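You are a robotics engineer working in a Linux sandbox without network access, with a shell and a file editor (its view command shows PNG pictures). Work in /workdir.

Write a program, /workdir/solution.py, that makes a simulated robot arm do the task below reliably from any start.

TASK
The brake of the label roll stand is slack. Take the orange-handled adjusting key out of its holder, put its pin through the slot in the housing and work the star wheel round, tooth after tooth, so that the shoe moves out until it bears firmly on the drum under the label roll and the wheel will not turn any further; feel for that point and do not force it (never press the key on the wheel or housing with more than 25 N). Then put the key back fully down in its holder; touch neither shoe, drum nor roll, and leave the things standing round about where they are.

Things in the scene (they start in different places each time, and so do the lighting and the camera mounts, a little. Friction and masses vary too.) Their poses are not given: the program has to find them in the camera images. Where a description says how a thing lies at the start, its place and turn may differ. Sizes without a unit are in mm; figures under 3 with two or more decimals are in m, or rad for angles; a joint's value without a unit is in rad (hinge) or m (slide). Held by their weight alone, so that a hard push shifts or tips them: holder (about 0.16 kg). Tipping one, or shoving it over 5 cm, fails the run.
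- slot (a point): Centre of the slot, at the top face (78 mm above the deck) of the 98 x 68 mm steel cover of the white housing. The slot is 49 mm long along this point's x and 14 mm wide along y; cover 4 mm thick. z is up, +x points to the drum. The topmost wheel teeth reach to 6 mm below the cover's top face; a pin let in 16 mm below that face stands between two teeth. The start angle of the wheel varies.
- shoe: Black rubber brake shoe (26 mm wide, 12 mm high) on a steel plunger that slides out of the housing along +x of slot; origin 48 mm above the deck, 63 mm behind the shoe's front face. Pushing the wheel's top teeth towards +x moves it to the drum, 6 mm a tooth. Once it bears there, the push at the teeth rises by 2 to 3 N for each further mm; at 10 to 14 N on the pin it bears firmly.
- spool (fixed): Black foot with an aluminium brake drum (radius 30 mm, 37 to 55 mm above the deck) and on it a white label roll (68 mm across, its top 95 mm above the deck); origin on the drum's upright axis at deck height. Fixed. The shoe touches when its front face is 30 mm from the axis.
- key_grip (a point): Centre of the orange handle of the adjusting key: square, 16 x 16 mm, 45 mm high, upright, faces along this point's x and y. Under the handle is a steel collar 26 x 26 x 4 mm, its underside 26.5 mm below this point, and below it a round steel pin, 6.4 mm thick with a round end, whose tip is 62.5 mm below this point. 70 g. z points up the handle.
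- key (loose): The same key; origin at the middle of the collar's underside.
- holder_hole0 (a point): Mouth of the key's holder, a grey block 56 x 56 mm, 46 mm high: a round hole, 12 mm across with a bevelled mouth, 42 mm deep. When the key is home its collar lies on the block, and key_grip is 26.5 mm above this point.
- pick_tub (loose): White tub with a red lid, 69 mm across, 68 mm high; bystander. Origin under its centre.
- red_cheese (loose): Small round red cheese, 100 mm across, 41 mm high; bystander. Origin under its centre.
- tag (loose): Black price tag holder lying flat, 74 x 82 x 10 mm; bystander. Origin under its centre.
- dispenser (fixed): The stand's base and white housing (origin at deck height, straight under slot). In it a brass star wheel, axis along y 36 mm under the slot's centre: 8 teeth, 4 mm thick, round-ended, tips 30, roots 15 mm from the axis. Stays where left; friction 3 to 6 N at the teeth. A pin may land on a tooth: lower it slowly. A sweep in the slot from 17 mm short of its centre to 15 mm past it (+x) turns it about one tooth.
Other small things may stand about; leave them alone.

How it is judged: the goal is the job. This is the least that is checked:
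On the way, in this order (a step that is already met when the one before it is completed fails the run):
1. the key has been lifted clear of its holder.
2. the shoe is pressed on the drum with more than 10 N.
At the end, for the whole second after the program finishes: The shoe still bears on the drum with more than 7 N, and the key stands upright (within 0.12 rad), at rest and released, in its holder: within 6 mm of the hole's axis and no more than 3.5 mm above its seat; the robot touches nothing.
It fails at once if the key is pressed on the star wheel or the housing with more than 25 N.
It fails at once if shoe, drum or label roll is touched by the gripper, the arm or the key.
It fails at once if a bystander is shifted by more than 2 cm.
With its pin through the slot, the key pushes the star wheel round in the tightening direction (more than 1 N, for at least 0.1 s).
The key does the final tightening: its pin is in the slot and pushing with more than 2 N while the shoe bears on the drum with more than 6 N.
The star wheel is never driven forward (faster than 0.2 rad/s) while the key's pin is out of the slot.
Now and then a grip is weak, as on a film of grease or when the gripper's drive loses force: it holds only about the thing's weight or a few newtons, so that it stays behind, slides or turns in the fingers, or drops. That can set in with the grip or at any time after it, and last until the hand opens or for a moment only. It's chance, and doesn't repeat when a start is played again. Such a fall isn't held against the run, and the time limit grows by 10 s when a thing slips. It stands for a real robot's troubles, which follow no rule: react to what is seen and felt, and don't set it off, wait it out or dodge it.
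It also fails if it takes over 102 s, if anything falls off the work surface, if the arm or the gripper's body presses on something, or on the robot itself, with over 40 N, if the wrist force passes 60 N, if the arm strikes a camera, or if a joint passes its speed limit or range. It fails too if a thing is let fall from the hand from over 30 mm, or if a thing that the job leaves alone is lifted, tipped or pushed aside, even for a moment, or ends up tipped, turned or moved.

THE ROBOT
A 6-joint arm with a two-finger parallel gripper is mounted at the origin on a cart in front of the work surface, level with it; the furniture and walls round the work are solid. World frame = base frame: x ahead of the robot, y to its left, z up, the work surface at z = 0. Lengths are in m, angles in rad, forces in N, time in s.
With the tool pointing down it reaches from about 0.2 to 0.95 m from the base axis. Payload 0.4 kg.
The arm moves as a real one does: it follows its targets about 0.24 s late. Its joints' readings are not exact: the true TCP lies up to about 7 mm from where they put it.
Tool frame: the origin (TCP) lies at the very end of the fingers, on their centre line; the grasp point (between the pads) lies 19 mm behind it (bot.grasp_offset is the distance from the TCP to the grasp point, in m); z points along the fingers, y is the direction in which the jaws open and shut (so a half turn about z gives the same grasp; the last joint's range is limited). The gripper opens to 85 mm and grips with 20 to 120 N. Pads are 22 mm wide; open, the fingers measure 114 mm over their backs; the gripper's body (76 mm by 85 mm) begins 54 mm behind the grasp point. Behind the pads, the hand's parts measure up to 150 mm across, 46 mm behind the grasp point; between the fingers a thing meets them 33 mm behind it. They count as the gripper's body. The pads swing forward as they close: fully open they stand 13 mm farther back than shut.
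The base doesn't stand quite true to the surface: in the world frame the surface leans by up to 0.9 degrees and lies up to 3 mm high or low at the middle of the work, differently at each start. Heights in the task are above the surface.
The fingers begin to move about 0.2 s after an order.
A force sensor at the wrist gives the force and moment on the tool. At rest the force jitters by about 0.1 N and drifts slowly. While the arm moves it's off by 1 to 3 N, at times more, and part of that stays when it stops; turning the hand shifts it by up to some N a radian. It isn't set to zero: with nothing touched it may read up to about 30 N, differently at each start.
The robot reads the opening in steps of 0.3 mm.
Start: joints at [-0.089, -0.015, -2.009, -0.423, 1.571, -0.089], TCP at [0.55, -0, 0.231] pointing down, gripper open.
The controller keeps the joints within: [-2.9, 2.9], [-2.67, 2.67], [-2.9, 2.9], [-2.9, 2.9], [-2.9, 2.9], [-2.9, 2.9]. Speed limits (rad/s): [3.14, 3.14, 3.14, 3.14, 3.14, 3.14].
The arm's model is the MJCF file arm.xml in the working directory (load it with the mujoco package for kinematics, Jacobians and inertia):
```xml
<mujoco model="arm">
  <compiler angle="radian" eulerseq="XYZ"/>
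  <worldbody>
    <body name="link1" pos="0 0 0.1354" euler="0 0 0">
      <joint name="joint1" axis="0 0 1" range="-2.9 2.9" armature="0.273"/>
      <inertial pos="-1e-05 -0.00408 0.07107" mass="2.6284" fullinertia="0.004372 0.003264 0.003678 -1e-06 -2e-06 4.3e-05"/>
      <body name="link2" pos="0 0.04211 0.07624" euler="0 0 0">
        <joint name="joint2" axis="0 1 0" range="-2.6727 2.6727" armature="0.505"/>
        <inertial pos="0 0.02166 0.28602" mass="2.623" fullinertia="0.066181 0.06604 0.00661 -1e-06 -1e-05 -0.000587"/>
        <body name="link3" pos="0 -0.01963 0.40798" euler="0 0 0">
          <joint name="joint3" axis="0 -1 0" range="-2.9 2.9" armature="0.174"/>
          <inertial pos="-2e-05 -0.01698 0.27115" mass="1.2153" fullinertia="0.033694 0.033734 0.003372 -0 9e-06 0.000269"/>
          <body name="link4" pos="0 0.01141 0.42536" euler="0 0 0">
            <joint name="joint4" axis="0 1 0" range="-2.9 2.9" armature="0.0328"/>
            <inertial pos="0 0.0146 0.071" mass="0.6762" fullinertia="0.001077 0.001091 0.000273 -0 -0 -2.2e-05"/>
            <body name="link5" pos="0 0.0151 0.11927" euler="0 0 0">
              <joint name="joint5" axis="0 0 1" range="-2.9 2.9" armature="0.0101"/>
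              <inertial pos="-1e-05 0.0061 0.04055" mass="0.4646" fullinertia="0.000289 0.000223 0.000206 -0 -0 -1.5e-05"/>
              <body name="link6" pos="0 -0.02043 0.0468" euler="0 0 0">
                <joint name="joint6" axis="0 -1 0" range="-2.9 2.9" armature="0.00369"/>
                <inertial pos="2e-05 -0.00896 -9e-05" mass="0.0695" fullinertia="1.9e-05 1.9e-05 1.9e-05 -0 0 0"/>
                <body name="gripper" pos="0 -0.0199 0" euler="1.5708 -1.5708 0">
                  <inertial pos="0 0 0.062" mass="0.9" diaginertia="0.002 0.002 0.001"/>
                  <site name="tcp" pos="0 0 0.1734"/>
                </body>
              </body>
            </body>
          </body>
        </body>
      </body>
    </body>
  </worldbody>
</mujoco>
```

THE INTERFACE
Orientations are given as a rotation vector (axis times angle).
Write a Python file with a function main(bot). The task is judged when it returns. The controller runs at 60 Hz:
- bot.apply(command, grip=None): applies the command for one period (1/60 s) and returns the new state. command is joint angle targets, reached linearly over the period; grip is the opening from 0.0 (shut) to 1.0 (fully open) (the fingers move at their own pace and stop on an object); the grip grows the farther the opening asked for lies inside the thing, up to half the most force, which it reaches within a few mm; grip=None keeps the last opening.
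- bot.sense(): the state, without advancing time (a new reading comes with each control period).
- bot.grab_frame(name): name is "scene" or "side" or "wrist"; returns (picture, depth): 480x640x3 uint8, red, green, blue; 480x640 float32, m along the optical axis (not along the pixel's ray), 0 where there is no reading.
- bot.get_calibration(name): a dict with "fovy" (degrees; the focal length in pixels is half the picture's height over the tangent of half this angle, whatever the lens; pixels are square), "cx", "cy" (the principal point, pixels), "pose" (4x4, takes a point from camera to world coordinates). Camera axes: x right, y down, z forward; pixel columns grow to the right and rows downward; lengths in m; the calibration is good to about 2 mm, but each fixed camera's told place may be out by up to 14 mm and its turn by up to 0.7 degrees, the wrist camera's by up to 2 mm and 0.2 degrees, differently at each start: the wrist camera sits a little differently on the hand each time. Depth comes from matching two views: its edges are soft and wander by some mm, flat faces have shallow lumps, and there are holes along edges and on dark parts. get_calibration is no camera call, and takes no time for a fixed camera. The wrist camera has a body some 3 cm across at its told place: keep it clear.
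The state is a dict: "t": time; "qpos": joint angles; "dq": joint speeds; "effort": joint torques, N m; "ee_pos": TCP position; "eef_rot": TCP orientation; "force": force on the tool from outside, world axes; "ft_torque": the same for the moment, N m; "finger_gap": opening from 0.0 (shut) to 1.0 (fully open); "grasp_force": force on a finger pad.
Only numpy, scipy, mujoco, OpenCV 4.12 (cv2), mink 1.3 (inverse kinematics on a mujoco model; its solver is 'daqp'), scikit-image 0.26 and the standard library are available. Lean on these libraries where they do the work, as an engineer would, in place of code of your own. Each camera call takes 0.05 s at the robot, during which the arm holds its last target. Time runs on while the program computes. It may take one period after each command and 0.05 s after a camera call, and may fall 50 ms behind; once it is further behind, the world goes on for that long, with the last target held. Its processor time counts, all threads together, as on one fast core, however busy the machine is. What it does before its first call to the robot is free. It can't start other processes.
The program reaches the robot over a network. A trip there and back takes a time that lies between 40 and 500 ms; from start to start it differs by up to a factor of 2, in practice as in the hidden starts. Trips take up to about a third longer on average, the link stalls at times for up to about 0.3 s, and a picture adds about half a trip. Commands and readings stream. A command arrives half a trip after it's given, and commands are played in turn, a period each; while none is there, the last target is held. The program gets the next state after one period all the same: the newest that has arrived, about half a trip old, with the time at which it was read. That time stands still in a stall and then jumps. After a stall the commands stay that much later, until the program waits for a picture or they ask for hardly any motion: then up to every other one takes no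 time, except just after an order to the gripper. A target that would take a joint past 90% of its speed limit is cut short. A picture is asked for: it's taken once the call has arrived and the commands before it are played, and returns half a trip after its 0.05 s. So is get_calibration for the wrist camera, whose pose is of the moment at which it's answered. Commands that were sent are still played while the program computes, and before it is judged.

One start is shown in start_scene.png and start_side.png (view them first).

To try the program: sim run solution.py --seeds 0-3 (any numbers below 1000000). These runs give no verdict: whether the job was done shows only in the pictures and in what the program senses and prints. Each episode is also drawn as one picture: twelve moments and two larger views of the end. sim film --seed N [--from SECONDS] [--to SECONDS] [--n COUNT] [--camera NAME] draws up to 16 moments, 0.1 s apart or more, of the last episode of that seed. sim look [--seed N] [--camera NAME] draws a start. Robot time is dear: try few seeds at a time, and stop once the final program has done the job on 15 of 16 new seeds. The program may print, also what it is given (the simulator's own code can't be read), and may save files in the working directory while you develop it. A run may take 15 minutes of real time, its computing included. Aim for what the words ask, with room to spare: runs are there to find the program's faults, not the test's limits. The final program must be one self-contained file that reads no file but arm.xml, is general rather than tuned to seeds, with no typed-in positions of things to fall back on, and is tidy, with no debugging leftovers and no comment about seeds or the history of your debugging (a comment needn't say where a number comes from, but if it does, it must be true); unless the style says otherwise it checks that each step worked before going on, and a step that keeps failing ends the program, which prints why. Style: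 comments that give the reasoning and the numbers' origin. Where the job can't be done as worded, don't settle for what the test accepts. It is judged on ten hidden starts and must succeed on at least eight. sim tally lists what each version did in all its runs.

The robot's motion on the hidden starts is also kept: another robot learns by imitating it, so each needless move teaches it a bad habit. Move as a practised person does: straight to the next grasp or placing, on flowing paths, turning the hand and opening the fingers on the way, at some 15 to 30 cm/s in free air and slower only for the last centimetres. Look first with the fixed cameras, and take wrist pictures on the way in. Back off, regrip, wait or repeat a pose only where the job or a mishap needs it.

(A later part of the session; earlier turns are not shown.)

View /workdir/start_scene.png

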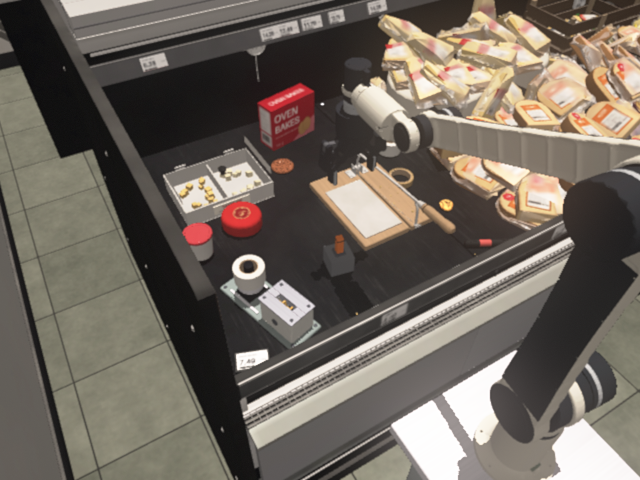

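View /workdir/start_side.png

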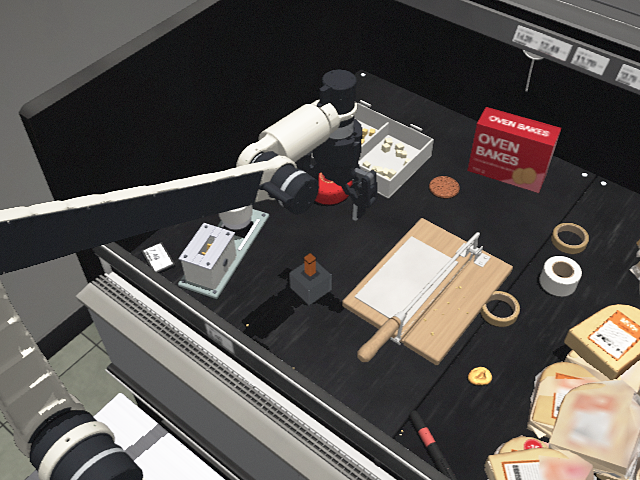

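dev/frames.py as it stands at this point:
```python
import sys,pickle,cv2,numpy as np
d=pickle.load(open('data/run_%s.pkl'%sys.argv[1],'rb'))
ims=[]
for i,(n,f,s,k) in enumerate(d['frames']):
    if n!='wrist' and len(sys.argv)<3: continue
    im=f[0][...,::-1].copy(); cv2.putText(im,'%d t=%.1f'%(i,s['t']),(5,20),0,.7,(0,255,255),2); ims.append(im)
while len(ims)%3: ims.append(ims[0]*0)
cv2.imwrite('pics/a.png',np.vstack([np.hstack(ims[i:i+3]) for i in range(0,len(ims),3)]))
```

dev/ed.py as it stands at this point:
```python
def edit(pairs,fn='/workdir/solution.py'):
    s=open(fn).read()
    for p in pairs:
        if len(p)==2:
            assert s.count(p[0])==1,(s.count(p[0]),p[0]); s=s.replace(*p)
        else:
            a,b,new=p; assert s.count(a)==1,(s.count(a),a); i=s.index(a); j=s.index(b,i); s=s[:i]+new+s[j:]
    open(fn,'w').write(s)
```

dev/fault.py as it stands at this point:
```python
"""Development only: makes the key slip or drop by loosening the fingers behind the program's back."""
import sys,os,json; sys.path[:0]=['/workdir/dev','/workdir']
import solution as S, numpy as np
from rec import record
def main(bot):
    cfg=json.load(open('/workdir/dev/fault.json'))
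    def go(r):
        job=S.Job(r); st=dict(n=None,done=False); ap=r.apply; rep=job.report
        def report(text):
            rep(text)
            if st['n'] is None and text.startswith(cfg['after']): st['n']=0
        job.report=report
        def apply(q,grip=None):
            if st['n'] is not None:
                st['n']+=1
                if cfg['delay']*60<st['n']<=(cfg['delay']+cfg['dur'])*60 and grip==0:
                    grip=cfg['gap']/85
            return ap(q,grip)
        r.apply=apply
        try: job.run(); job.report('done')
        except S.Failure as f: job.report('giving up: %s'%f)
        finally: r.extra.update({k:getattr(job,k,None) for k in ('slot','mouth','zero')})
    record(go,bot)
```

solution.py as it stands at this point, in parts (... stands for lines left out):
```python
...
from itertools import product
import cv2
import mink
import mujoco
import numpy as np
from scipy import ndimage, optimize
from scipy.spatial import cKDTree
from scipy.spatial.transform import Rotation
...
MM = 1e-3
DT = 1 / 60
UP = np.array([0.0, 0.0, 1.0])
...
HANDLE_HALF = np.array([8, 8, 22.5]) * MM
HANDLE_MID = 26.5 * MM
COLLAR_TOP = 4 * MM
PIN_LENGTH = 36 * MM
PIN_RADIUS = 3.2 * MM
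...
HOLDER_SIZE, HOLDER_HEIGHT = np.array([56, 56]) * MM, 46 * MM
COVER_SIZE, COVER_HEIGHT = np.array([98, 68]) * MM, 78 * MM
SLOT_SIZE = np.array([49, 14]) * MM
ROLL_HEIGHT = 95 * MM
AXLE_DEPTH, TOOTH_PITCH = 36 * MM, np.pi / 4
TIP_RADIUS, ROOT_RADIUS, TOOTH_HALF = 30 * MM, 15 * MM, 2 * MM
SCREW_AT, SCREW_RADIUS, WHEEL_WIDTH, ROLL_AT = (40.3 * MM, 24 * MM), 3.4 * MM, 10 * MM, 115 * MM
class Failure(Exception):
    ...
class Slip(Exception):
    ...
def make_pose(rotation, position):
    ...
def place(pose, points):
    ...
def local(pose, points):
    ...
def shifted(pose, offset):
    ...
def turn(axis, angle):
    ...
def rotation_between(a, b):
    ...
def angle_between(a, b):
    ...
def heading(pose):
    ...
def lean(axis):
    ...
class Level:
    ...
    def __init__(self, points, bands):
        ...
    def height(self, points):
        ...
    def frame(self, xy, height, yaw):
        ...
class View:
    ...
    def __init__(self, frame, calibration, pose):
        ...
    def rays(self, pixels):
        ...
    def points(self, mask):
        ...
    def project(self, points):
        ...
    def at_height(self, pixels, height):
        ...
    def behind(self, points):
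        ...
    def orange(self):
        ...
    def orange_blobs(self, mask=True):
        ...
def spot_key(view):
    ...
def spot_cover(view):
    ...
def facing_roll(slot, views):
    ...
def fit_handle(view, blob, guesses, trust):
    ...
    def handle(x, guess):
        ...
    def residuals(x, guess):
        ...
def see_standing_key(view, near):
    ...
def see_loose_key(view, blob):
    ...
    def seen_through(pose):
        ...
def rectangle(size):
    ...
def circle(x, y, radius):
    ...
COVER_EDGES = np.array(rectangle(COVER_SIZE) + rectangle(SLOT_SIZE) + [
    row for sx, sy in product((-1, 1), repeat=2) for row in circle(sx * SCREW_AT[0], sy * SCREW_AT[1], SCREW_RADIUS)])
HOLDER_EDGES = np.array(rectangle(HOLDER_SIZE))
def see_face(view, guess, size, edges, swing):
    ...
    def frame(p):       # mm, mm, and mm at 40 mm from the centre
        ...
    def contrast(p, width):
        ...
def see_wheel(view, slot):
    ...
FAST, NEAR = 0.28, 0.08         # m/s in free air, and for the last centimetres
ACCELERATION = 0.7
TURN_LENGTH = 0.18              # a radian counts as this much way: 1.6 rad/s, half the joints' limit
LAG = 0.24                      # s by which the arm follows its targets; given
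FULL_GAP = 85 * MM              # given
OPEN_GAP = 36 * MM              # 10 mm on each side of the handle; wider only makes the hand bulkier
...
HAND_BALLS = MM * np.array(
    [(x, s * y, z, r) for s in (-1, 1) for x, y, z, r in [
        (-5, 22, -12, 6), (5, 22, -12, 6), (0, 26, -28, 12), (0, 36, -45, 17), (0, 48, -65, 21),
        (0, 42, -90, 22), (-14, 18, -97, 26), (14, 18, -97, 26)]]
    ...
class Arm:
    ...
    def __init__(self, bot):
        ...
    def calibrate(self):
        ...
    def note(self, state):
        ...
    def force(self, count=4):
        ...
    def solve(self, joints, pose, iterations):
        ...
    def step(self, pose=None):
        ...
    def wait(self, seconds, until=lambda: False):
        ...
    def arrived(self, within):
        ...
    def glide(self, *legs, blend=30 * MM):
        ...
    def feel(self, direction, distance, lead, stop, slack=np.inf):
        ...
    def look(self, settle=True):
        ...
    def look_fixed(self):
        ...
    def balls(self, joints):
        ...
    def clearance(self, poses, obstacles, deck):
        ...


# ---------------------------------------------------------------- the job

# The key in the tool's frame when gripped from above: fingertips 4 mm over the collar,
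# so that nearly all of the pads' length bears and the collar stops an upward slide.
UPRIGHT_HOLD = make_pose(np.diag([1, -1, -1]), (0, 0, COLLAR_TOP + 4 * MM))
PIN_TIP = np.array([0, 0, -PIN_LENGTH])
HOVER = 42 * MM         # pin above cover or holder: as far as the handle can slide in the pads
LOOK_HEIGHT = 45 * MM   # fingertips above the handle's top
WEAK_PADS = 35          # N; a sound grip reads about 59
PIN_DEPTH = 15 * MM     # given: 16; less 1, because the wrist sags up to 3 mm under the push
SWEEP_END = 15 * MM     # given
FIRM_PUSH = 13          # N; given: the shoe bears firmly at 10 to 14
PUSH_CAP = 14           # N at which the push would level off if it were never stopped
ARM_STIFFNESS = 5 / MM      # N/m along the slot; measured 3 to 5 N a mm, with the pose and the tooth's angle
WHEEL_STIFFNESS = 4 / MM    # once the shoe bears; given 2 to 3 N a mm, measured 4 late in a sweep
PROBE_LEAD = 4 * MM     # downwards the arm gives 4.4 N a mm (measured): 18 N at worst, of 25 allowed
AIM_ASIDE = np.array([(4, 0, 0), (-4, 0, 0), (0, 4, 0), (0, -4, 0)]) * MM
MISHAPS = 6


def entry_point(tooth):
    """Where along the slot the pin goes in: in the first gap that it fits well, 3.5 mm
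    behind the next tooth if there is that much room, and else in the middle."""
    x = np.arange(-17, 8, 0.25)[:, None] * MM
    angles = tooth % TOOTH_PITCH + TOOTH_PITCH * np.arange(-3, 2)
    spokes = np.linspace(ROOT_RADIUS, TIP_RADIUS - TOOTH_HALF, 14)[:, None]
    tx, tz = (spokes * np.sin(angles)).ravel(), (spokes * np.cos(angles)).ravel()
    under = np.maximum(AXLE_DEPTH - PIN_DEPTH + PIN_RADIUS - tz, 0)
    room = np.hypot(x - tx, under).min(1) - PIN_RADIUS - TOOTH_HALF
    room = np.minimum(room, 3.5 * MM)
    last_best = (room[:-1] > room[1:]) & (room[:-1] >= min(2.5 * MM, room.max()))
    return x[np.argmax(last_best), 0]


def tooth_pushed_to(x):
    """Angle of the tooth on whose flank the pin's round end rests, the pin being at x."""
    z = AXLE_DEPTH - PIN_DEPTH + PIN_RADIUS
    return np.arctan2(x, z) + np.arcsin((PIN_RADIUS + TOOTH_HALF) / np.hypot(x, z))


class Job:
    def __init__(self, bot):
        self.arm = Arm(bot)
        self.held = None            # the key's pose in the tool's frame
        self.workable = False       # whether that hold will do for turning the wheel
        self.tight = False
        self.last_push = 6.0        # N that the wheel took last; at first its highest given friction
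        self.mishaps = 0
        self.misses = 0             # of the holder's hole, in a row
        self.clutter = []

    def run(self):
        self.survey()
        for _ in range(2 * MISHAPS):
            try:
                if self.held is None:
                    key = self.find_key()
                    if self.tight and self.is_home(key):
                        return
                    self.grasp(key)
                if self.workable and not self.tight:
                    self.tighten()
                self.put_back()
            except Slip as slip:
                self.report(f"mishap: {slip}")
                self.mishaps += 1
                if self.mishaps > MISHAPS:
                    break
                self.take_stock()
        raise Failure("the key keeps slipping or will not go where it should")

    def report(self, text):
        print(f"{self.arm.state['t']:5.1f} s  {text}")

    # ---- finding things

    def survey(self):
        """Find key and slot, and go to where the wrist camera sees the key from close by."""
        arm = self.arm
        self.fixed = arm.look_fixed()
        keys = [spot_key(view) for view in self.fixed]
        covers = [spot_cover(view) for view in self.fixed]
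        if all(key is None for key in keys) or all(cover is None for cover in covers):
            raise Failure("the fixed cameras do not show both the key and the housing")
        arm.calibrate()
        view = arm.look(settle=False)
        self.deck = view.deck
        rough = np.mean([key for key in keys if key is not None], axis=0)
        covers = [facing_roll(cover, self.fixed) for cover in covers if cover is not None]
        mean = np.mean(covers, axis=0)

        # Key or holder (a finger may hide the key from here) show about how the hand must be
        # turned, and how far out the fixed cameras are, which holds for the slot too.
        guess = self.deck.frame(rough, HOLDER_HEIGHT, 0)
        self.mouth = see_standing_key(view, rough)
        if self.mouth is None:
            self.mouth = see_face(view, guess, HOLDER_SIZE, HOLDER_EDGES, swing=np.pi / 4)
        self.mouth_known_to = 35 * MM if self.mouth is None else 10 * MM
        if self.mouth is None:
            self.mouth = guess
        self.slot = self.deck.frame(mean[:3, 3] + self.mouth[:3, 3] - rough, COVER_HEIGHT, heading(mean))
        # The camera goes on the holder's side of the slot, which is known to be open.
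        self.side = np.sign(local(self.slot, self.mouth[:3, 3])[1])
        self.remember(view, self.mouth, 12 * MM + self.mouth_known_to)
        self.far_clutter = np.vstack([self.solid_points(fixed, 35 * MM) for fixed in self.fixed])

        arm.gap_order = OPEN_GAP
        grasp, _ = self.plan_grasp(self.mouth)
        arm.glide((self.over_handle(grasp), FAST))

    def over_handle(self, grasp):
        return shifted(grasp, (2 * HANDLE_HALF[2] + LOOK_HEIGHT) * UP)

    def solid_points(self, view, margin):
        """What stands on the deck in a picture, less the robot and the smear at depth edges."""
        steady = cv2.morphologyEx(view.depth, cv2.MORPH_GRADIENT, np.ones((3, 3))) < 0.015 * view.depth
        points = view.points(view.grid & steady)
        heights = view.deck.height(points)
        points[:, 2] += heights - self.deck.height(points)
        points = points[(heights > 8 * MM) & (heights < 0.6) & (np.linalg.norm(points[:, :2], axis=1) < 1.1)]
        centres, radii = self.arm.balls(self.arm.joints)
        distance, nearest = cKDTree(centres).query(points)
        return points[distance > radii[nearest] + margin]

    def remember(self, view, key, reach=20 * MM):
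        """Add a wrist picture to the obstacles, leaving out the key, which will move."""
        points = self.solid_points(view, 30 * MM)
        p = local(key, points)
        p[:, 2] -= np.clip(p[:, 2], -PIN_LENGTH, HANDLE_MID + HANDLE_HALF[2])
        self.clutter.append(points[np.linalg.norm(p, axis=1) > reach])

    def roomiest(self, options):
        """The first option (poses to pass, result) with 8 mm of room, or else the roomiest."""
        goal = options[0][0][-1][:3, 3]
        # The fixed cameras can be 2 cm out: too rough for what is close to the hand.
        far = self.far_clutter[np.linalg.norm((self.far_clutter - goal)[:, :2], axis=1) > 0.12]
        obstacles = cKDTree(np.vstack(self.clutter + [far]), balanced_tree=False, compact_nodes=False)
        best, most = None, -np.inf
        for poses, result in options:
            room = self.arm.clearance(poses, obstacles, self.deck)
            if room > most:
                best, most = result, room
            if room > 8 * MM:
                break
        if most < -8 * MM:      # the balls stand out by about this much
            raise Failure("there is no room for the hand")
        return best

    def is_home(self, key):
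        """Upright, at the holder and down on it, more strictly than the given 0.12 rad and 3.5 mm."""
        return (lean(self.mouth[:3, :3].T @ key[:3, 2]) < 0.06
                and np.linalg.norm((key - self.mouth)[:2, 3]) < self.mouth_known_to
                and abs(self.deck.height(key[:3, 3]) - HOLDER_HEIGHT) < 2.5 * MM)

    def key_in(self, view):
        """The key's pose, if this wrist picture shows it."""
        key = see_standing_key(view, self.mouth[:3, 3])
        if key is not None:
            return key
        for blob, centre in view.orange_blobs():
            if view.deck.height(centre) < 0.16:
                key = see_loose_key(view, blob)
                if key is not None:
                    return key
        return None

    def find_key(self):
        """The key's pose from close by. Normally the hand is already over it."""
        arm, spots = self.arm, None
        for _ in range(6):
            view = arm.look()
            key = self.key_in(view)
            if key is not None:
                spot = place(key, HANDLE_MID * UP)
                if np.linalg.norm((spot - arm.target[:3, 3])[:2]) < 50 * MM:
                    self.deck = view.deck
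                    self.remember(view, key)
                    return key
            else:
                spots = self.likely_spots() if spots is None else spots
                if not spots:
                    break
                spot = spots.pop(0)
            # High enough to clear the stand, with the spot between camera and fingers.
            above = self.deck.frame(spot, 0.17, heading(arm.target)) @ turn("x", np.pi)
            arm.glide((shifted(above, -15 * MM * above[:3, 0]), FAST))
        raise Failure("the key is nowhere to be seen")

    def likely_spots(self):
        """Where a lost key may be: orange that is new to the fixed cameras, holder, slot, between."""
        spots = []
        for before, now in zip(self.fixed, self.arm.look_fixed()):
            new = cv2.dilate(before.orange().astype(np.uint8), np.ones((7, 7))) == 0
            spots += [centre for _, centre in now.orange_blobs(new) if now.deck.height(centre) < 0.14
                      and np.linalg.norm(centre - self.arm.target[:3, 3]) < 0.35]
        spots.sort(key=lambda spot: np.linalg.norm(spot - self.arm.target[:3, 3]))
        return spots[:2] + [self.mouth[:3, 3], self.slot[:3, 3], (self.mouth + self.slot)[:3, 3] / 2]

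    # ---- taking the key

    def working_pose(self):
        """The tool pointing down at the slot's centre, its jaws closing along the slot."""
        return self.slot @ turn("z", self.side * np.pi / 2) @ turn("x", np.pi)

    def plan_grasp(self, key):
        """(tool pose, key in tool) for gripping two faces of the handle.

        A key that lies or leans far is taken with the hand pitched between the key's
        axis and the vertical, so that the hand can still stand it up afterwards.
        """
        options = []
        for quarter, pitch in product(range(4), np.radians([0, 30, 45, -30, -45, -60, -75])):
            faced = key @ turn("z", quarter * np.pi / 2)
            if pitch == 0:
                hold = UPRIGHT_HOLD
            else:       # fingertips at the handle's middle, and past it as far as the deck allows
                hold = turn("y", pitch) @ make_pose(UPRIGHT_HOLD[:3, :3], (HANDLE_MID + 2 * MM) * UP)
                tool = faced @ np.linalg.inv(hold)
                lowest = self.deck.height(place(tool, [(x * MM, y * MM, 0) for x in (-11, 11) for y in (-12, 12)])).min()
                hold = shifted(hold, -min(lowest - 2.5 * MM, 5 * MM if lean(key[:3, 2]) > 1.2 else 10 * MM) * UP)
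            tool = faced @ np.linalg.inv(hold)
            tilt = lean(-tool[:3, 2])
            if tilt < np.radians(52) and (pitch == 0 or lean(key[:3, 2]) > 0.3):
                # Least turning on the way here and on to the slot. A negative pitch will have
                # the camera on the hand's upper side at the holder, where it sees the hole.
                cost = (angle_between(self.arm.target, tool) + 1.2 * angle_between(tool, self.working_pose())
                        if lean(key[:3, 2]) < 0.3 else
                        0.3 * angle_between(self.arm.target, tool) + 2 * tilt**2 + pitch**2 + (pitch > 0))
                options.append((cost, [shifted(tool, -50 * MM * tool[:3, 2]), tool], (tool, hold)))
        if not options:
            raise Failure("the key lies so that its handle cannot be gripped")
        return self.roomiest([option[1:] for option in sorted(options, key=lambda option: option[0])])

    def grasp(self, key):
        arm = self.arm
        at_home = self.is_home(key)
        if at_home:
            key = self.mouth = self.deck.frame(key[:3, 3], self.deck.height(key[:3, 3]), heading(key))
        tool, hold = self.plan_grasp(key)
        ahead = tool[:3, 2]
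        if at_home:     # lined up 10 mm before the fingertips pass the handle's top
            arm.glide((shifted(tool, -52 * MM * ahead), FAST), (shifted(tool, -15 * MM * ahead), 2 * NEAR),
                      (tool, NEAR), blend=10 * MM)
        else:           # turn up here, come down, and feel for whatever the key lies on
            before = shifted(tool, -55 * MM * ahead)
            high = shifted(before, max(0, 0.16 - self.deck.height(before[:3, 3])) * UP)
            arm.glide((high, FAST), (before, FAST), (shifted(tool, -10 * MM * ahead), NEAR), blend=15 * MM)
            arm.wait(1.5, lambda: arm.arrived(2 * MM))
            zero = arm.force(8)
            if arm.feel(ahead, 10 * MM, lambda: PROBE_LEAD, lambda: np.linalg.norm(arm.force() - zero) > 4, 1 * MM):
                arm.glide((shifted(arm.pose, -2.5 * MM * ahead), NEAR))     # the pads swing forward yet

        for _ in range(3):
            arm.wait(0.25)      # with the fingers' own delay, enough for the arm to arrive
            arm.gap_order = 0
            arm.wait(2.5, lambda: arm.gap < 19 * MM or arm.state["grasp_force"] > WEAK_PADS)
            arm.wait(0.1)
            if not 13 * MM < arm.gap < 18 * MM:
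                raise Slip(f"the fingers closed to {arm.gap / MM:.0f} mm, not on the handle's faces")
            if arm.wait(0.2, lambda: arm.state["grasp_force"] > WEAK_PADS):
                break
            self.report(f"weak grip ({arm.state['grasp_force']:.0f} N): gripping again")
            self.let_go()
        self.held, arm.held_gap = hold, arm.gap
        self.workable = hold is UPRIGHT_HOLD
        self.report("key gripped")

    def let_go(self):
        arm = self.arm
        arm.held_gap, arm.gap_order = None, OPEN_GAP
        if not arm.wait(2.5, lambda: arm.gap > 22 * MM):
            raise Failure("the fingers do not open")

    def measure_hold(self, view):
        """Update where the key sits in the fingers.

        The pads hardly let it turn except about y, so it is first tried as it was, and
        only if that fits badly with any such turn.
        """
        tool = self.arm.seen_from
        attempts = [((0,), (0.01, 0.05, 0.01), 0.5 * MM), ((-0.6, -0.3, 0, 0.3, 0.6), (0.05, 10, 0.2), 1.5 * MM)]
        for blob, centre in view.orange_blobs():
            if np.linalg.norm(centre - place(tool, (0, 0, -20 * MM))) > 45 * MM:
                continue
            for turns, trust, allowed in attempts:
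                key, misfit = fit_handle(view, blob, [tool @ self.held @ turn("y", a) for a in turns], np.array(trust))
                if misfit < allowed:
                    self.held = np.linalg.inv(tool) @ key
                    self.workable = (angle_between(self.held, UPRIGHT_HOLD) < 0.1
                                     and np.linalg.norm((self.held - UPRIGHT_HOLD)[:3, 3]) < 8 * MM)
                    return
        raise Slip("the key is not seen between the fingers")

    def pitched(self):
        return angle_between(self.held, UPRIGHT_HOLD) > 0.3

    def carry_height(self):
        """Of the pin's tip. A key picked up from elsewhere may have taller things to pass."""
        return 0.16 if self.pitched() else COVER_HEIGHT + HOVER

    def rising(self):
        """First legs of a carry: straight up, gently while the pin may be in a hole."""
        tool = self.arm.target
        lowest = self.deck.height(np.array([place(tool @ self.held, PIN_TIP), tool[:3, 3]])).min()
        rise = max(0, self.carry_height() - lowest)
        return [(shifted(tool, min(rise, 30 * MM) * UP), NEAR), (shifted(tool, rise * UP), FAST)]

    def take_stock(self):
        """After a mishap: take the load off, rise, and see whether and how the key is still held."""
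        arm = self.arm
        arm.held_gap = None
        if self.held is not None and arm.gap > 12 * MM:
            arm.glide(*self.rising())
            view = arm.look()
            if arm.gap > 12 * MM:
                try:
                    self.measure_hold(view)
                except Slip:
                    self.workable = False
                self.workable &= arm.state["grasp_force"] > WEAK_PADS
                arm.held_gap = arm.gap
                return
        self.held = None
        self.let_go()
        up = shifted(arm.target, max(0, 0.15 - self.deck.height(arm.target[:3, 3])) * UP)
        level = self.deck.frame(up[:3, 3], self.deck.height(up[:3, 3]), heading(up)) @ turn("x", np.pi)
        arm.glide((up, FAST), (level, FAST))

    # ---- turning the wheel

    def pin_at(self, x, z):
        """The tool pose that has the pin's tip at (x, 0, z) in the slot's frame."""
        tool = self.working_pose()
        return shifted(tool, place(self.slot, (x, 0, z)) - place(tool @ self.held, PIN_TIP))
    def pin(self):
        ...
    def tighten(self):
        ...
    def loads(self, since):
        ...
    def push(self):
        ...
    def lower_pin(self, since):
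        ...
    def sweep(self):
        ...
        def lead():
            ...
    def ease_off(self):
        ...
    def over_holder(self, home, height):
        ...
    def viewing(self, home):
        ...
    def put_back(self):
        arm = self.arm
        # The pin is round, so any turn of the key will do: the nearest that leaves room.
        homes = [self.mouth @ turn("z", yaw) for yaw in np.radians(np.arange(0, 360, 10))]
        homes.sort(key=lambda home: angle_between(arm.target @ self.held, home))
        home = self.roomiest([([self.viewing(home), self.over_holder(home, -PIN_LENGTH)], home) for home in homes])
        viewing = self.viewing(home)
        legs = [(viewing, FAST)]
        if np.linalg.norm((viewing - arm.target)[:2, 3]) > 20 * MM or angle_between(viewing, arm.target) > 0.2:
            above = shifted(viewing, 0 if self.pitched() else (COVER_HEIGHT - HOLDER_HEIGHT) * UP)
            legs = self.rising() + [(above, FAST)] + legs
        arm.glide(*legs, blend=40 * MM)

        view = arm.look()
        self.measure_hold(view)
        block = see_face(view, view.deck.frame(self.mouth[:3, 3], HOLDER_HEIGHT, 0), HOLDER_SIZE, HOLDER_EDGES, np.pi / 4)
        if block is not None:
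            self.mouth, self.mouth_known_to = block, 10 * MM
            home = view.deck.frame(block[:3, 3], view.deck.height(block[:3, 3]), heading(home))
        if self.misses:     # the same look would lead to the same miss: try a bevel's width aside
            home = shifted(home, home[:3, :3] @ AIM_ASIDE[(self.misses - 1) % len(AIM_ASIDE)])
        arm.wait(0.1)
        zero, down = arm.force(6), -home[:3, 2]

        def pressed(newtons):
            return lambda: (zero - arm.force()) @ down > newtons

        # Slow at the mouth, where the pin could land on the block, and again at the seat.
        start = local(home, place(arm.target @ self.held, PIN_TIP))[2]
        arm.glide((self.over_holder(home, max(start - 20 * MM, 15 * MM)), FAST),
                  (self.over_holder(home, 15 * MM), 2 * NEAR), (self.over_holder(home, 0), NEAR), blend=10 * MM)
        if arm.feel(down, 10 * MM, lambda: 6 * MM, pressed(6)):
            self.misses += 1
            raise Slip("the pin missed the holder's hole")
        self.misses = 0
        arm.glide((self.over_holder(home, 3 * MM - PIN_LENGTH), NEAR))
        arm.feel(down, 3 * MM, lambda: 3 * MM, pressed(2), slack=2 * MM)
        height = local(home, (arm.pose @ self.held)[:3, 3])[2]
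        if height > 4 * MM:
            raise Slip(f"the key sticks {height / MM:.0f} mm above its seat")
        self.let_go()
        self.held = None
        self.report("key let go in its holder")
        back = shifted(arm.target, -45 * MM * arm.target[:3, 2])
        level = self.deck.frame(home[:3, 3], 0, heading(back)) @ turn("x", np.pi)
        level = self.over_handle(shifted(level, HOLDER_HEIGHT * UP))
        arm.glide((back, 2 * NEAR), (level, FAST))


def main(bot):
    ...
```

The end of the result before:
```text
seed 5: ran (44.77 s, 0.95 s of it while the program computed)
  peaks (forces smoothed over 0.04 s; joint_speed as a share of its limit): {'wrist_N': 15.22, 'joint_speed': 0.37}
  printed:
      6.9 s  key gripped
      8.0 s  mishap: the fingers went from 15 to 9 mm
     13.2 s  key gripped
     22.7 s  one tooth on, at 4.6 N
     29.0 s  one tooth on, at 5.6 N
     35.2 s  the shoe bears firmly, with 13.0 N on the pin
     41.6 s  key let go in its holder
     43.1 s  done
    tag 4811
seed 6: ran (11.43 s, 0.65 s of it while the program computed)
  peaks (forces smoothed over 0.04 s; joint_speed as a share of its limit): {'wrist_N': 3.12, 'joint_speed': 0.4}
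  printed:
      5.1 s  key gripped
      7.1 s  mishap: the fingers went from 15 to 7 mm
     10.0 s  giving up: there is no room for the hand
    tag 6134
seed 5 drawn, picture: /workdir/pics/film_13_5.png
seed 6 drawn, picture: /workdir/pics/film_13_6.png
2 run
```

```bash
cd /workdir; python dev/frames.py 4811; cp pics/a.png pics/c.png; python dev/frames.py 6134; cp data/run_6134.pkl data/run_drop2.pkl
```

View /workdir/pics/c.png

View /workdir/pics/a.png

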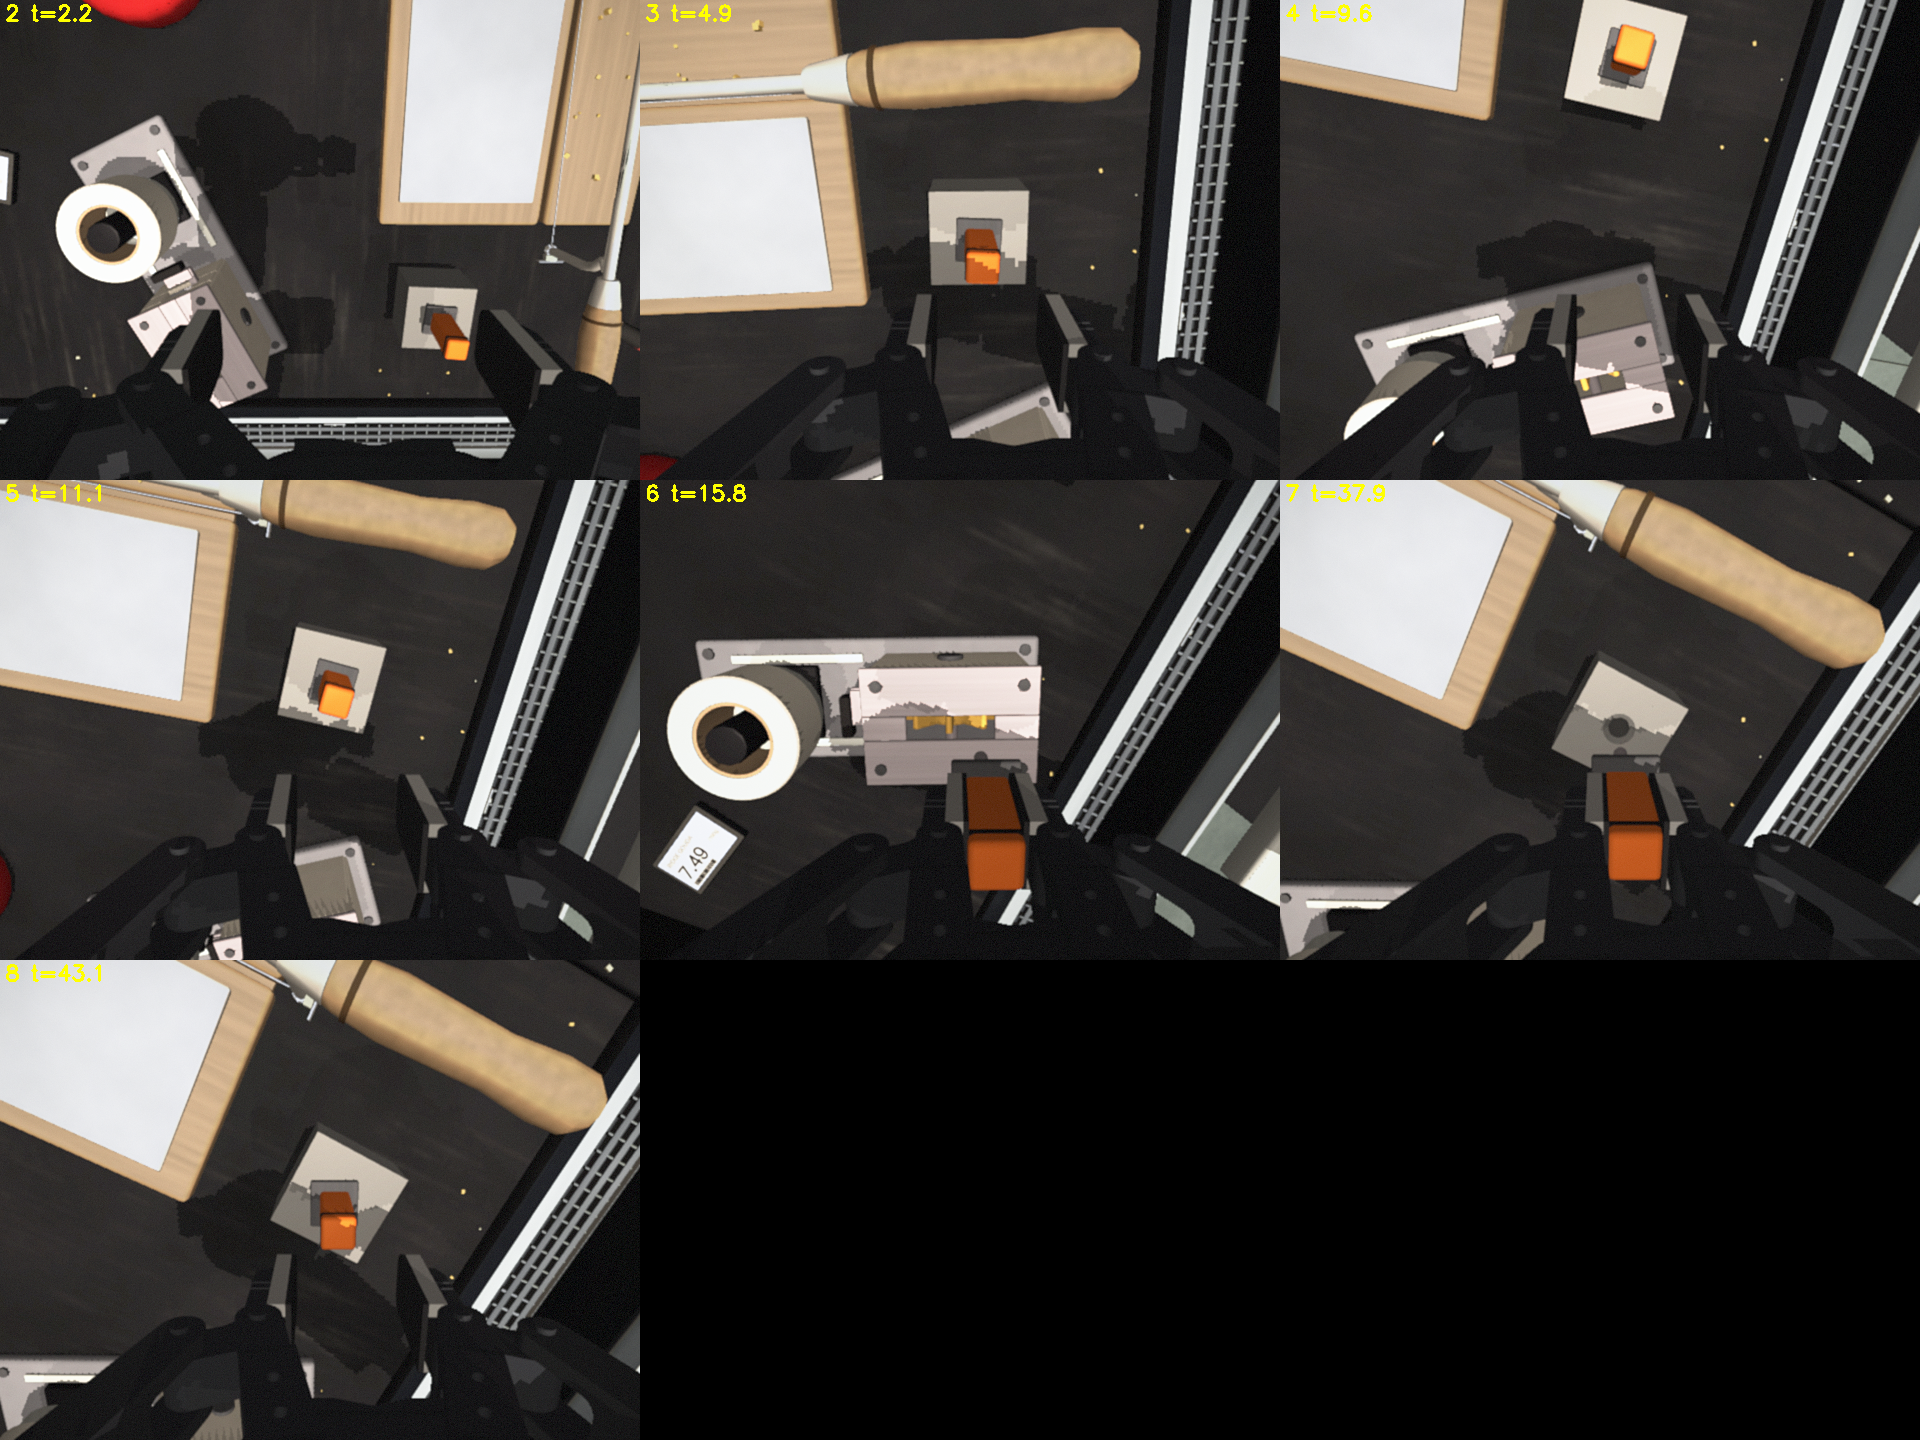

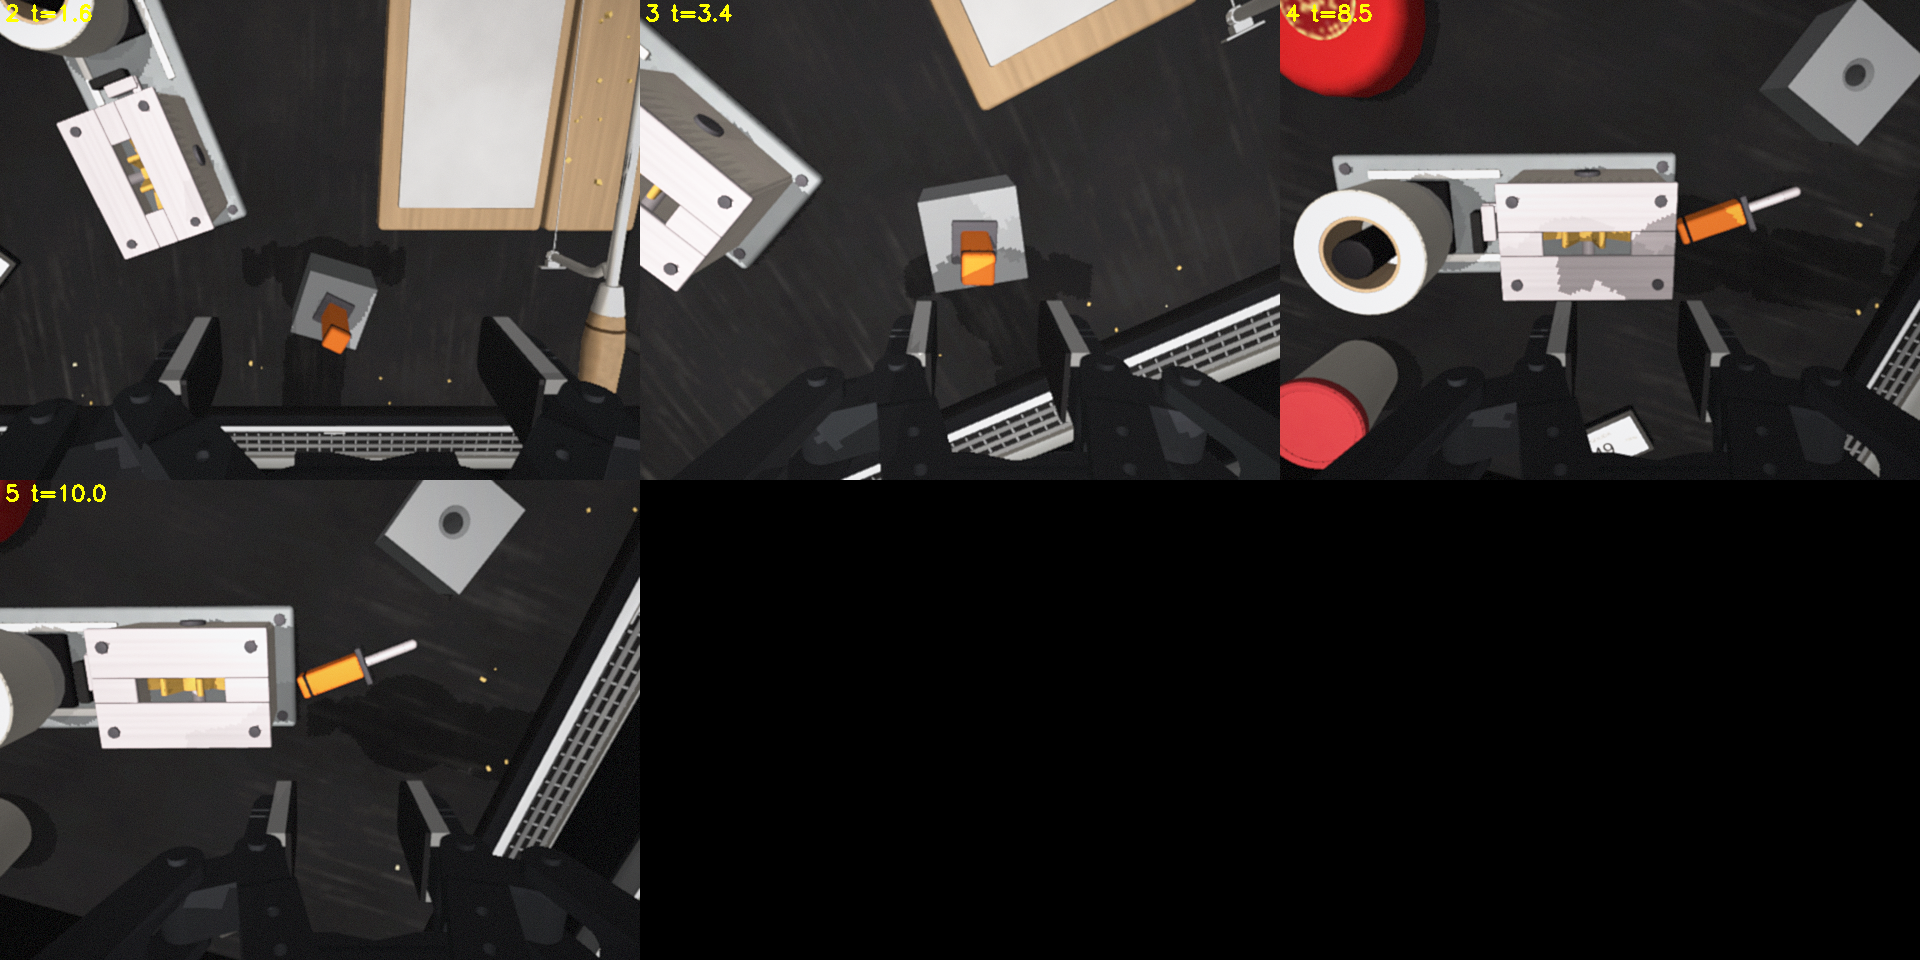

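```bash
cd /workdir; python - <<'E'
import sys; sys.path.insert(0,'dev')
from ed import edit
edit([
('''                self.put_back()
            except''','''                if angle_between(self.held, UPRIGHT_HOLD) > STEEPEST_PITCH:
                    self.lay_aside()
                else:
                    self.put_back()
            except'''),
("PIN_TIP = np","STEEPEST_PITCH = np.radians(83)     # beyond this the hand would meet the deck on standing the key up\nPIN_TIP = np"),
("def entry_point",'''def pitched_hold(pitch, past):
    """The key in the tool's frame with the hand pitched against the key's axis, and the
    fingertips `past` the handle's middle. A negative pitch has the camera at the handle's end."""
    return shifted(turn("y", pitch) @ make_pose(UPRIGHT_HOLD[:3, :3], (HANDLE_MID + 2 * MM) * UP), -past * UP)


def entry_point'''),
("        self.slot = self.deck.frame(mean","        # The camera goes on",'''        guess = self.deck.frame(mean[:3, 3] + self.mouth[:3, 3] - rough, COVER_HEIGHT, heading(mean))
        self.slot = see_face(view, guess, COVER_SIZE, COVER_EDGES, swing=0.2)
        if self.slot is None:       # out of this picture, or behind the hand
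            self.slot = guess
'''),
("    def roomiest","        best, most = None",'''    def obstacles(self, goal):
        # The fixed cameras can be 2 cm out: too rough for what is close to the hand.
        far = self.far_clutter[np.linalg.norm((self.far_clutter - goal)[:, :2], axis=1) > 0.12]
        return cKDTree(np.vstack(self.clutter + [far]), balanced_tree=False, compact_nodes=False)

    def roomiest(self, options):
        """Of options (poses to pass, result), the first with 8 mm of room, or else the roomiest."""
        obstacles = self.obstacles(options[0][0][-1][:3, 3])
'''),
("    def plan_grasp","        if not options",'''    def plan_grasp(self, key):
        """(tool pose, key in tool) for gripping two faces of the handle.

        A key that lies or leans far is taken with the hand pitched between the key's
        axis and the vertical, so that the hand can still stand it up afterwards. Only where
        there is no room for that is it taken from straight above or from the pin's side.
        """
        standing = lean(key[:3, 2]) < 0.3
        pitches = [0] if standing else [0, 30, 45, -30, -45, -60, -75, 90, -90, 105, -105, 125, -125]
        fingertips = np.array(list(product((-11, 11), (-12, 12), (0,)))) * MM
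        options = []
        for quarter, pitch in product(range(4), np.radians(pitches)):
            faced = key @ turn("z", quarter * np.pi / 2)
            hold = UPRIGHT_HOLD
            if pitch:       # as deep as the deck allows; on anything else the collar keeps it as high
                lowest = self.deck.height(place(faced @ np.linalg.inv(pitched_hold(pitch, 0)), fingertips)).min()
                hold = pitched_hold(pitch, min(lowest - 2 * MM, 6 * MM))
            tool = faced @ np.linalg.inv(hold)
            tilt, turning = lean(-tool[:3, 2]), angle_between(self.arm.target, tool)
            if standing:    # least turning on the way here and on to the slot
                cost = turning + 1.2 * angle_between(tool, self.working_pose())
            else:           # with a negative pitch the camera will look down on the holder
                cost = 0.3 * turning + 2 * tilt**2 + pitch**2 + (pitch > 0) + 5 * (abs(pitch) > STEEPEST_PITCH)
            if tilt < np.radians(54):
                options.append((cost, [shifted(tool, -50 * MM * tool[:3, 2]), tool], (tool, hold)))
'''),
('''        self.held = None
        self.let_go()
        up =''','''    # ---- turning''','''        self.withdraw()

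    def withdraw(self):
        """Open, and rise with the hand pointing down to where it can look about."""
        self.let_go()
        self.held = None
        up = shifted(self.arm.target, max(0, 0.15 - self.deck.height(self.arm.target[:3, 3])) * UP)
        self.arm.glide((up, FAST), (self.pointing_down(up[:3, 3], self.deck.height(up[:3, 3])), FAST))

    def pointing_down(self, spot, height):
        return self.deck.frame(spot, height, heading(self.arm.target)) @ turn("x", np.pi)

    def lower_gently(self, goal, direction):
        """The last centimetre to a pose, stopping short if something is in the way."""
        arm = self.arm
        arm.glide((shifted(goal, -10 * MM * direction), NEAR))
        arm.wait(1.5, lambda: arm.arrived(3 * MM))
        zero = arm.force(8)
        if arm.feel(direction, 10 * MM, lambda: PROBE_LEAD, lambda: (zero - arm.force()) @ direction > 4, slack=2 * MM):
            arm.glide((shifted(arm.pose, -2 * MM * direction), NEAR))       # closing pads swing forward

    def lay_aside(self):
        """Lay a key that was in a tight spot on open deck, turned so that it can be taken well."""
        arm = self.arm
        middle = (self.mouth + self.slot)[:3, 3] / 2
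        spots = np.array([self.deck.frame(middle[:2] + step, 20 * MM, 0)[:3, 3]
                          for step in product(np.arange(-0.12, 0.121, 0.02), repeat=2)])
        room = np.minimum(self.obstacles(middle).query(spots)[0], 70 * MM)
        spot = spots[np.argmax(room - 0.1 * np.linalg.norm(spots - middle, axis=1))]
        options = []
        for yaw in np.radians(np.arange(0, 360, 30)):
            flat = self.deck.frame(spot, 15 * MM, yaw)      # the collar 2 mm above the deck
            tool = flat @ turn("y", np.sign(self.held[2, 0]) * np.pi / 2) @ np.linalg.inv(self.held)
            again = flat @ turn("y", np.pi / 2) @ np.linalg.inv(pitched_hold(np.radians(-60), 0))
            options.append(([tool, again], tool))
        tool = self.roomiest(sorted(options, key=lambda option: angle_between(arm.target, option[1])))
        arm.glide(*self.rising(), (shifted(tool, 0.15 * UP), FAST), (shifted(tool, 30 * MM * UP), FAST))
        self.lower_gently(tool, -UP)
        self.withdraw()
        self.report("key laid on open deck")

'''),
('''            above = self.deck.frame(spot, 0.17, heading(arm.target)) @ turn("x", np.pi)''','''            above = self.pointing_down(spot, 0.17)'''),
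("            arm.glide((high, FAST), (before, FAST), (shifted","\n        for _ in range(3)",'''            arm.glide((high, FAST), (before, FAST), blend=15 * MM)
            self.lower_gently(tool, ahead)
'''),
("        level = self.deck.frame(home","\n\ndef main",'''        arm.glide((back, 2 * NEAR), (self.over_handle(self.pointing_down(home[:3, 3], HOLDER_HEIGHT)), FAST))
'''),
])
E
echo '{"after":"key gripped","delay":1.2,"dur":0.5,"gap":17.5}' > dev/fault.json; sim run dev/fault.py --seeds 6,7,8
```

```text
seed 6: ran (67.42 s, 0.81 s of it while the program computed)
  peaks (forces smoothed over 0.04 s; joint_speed as a share of its limit): {'wrist_N': 15.51, 'joint_speed': 0.83}
  printed:
      4.9 s  key gripped
      7.5 s  mishap: the key is not seen between the fingers
     15.1 s  key gripped
     22.4 s  key laid on open deck
     27.9 s  key gripped
     35.8 s  key let go in its holder
     40.5 s  key gripped
     49.4 s  one tooth on, at 4.2 N
     54.3 s  one tooth on, at 4.5 N
     58.7 s  the shoe bears firmly, with 13.2 N on the pin
     64.4 s  key let go in its holder
     65.9 s  done
    tag 6134
seed 7: ran (20.67 s, 0.34 s of it while the program computed)
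  peaks (forces smoothed over 0.04 s; joint_speed as a share of its limit): {'wrist_N': 4.55, 'joint_speed': 0.59}
  printed:
      7.6 s  key gripped
      9.8 s  mishap: the fingers went from 15 to 12 mm
     19.1 s  key gripped
     19.1 s  giving up: there is no room for the hand
    tag 8188
seed 8: ran (64.79 s, 0.71 s of it while the program computed)
  peaks (forces smoothed over 0.04 s; joint_speed as a share of its limit): {'wrist_N': 15.75, 'joint_speed': 0.71}
  printed:
      5.6 s  key gripped
      7.9 s  mishap: the fingers went from 15 to 12 mm
     16.7 s  key gripped
     25.2 s  key let go in its holder
     29.1 s  key gripped
     38.1 s  one tooth on, at 4.3 N
     44.0 s  one tooth on, at 4.2 N
     49.9 s  one tooth on, at 4.2 N
     55.0 s  the shoe bears firmly, with 13.0 N on the pin
     61.6 s  key let go in its holder
     63.2 s  done
    tag 1222
seed 6 drawn, picture: /workdir/pics/film_16_6.png
seed 7 drawn, picture: /workdir/pics/film_16_7.png
seed 8 drawn, picture: /workdir/pics/film_16_8.png
3 run
```

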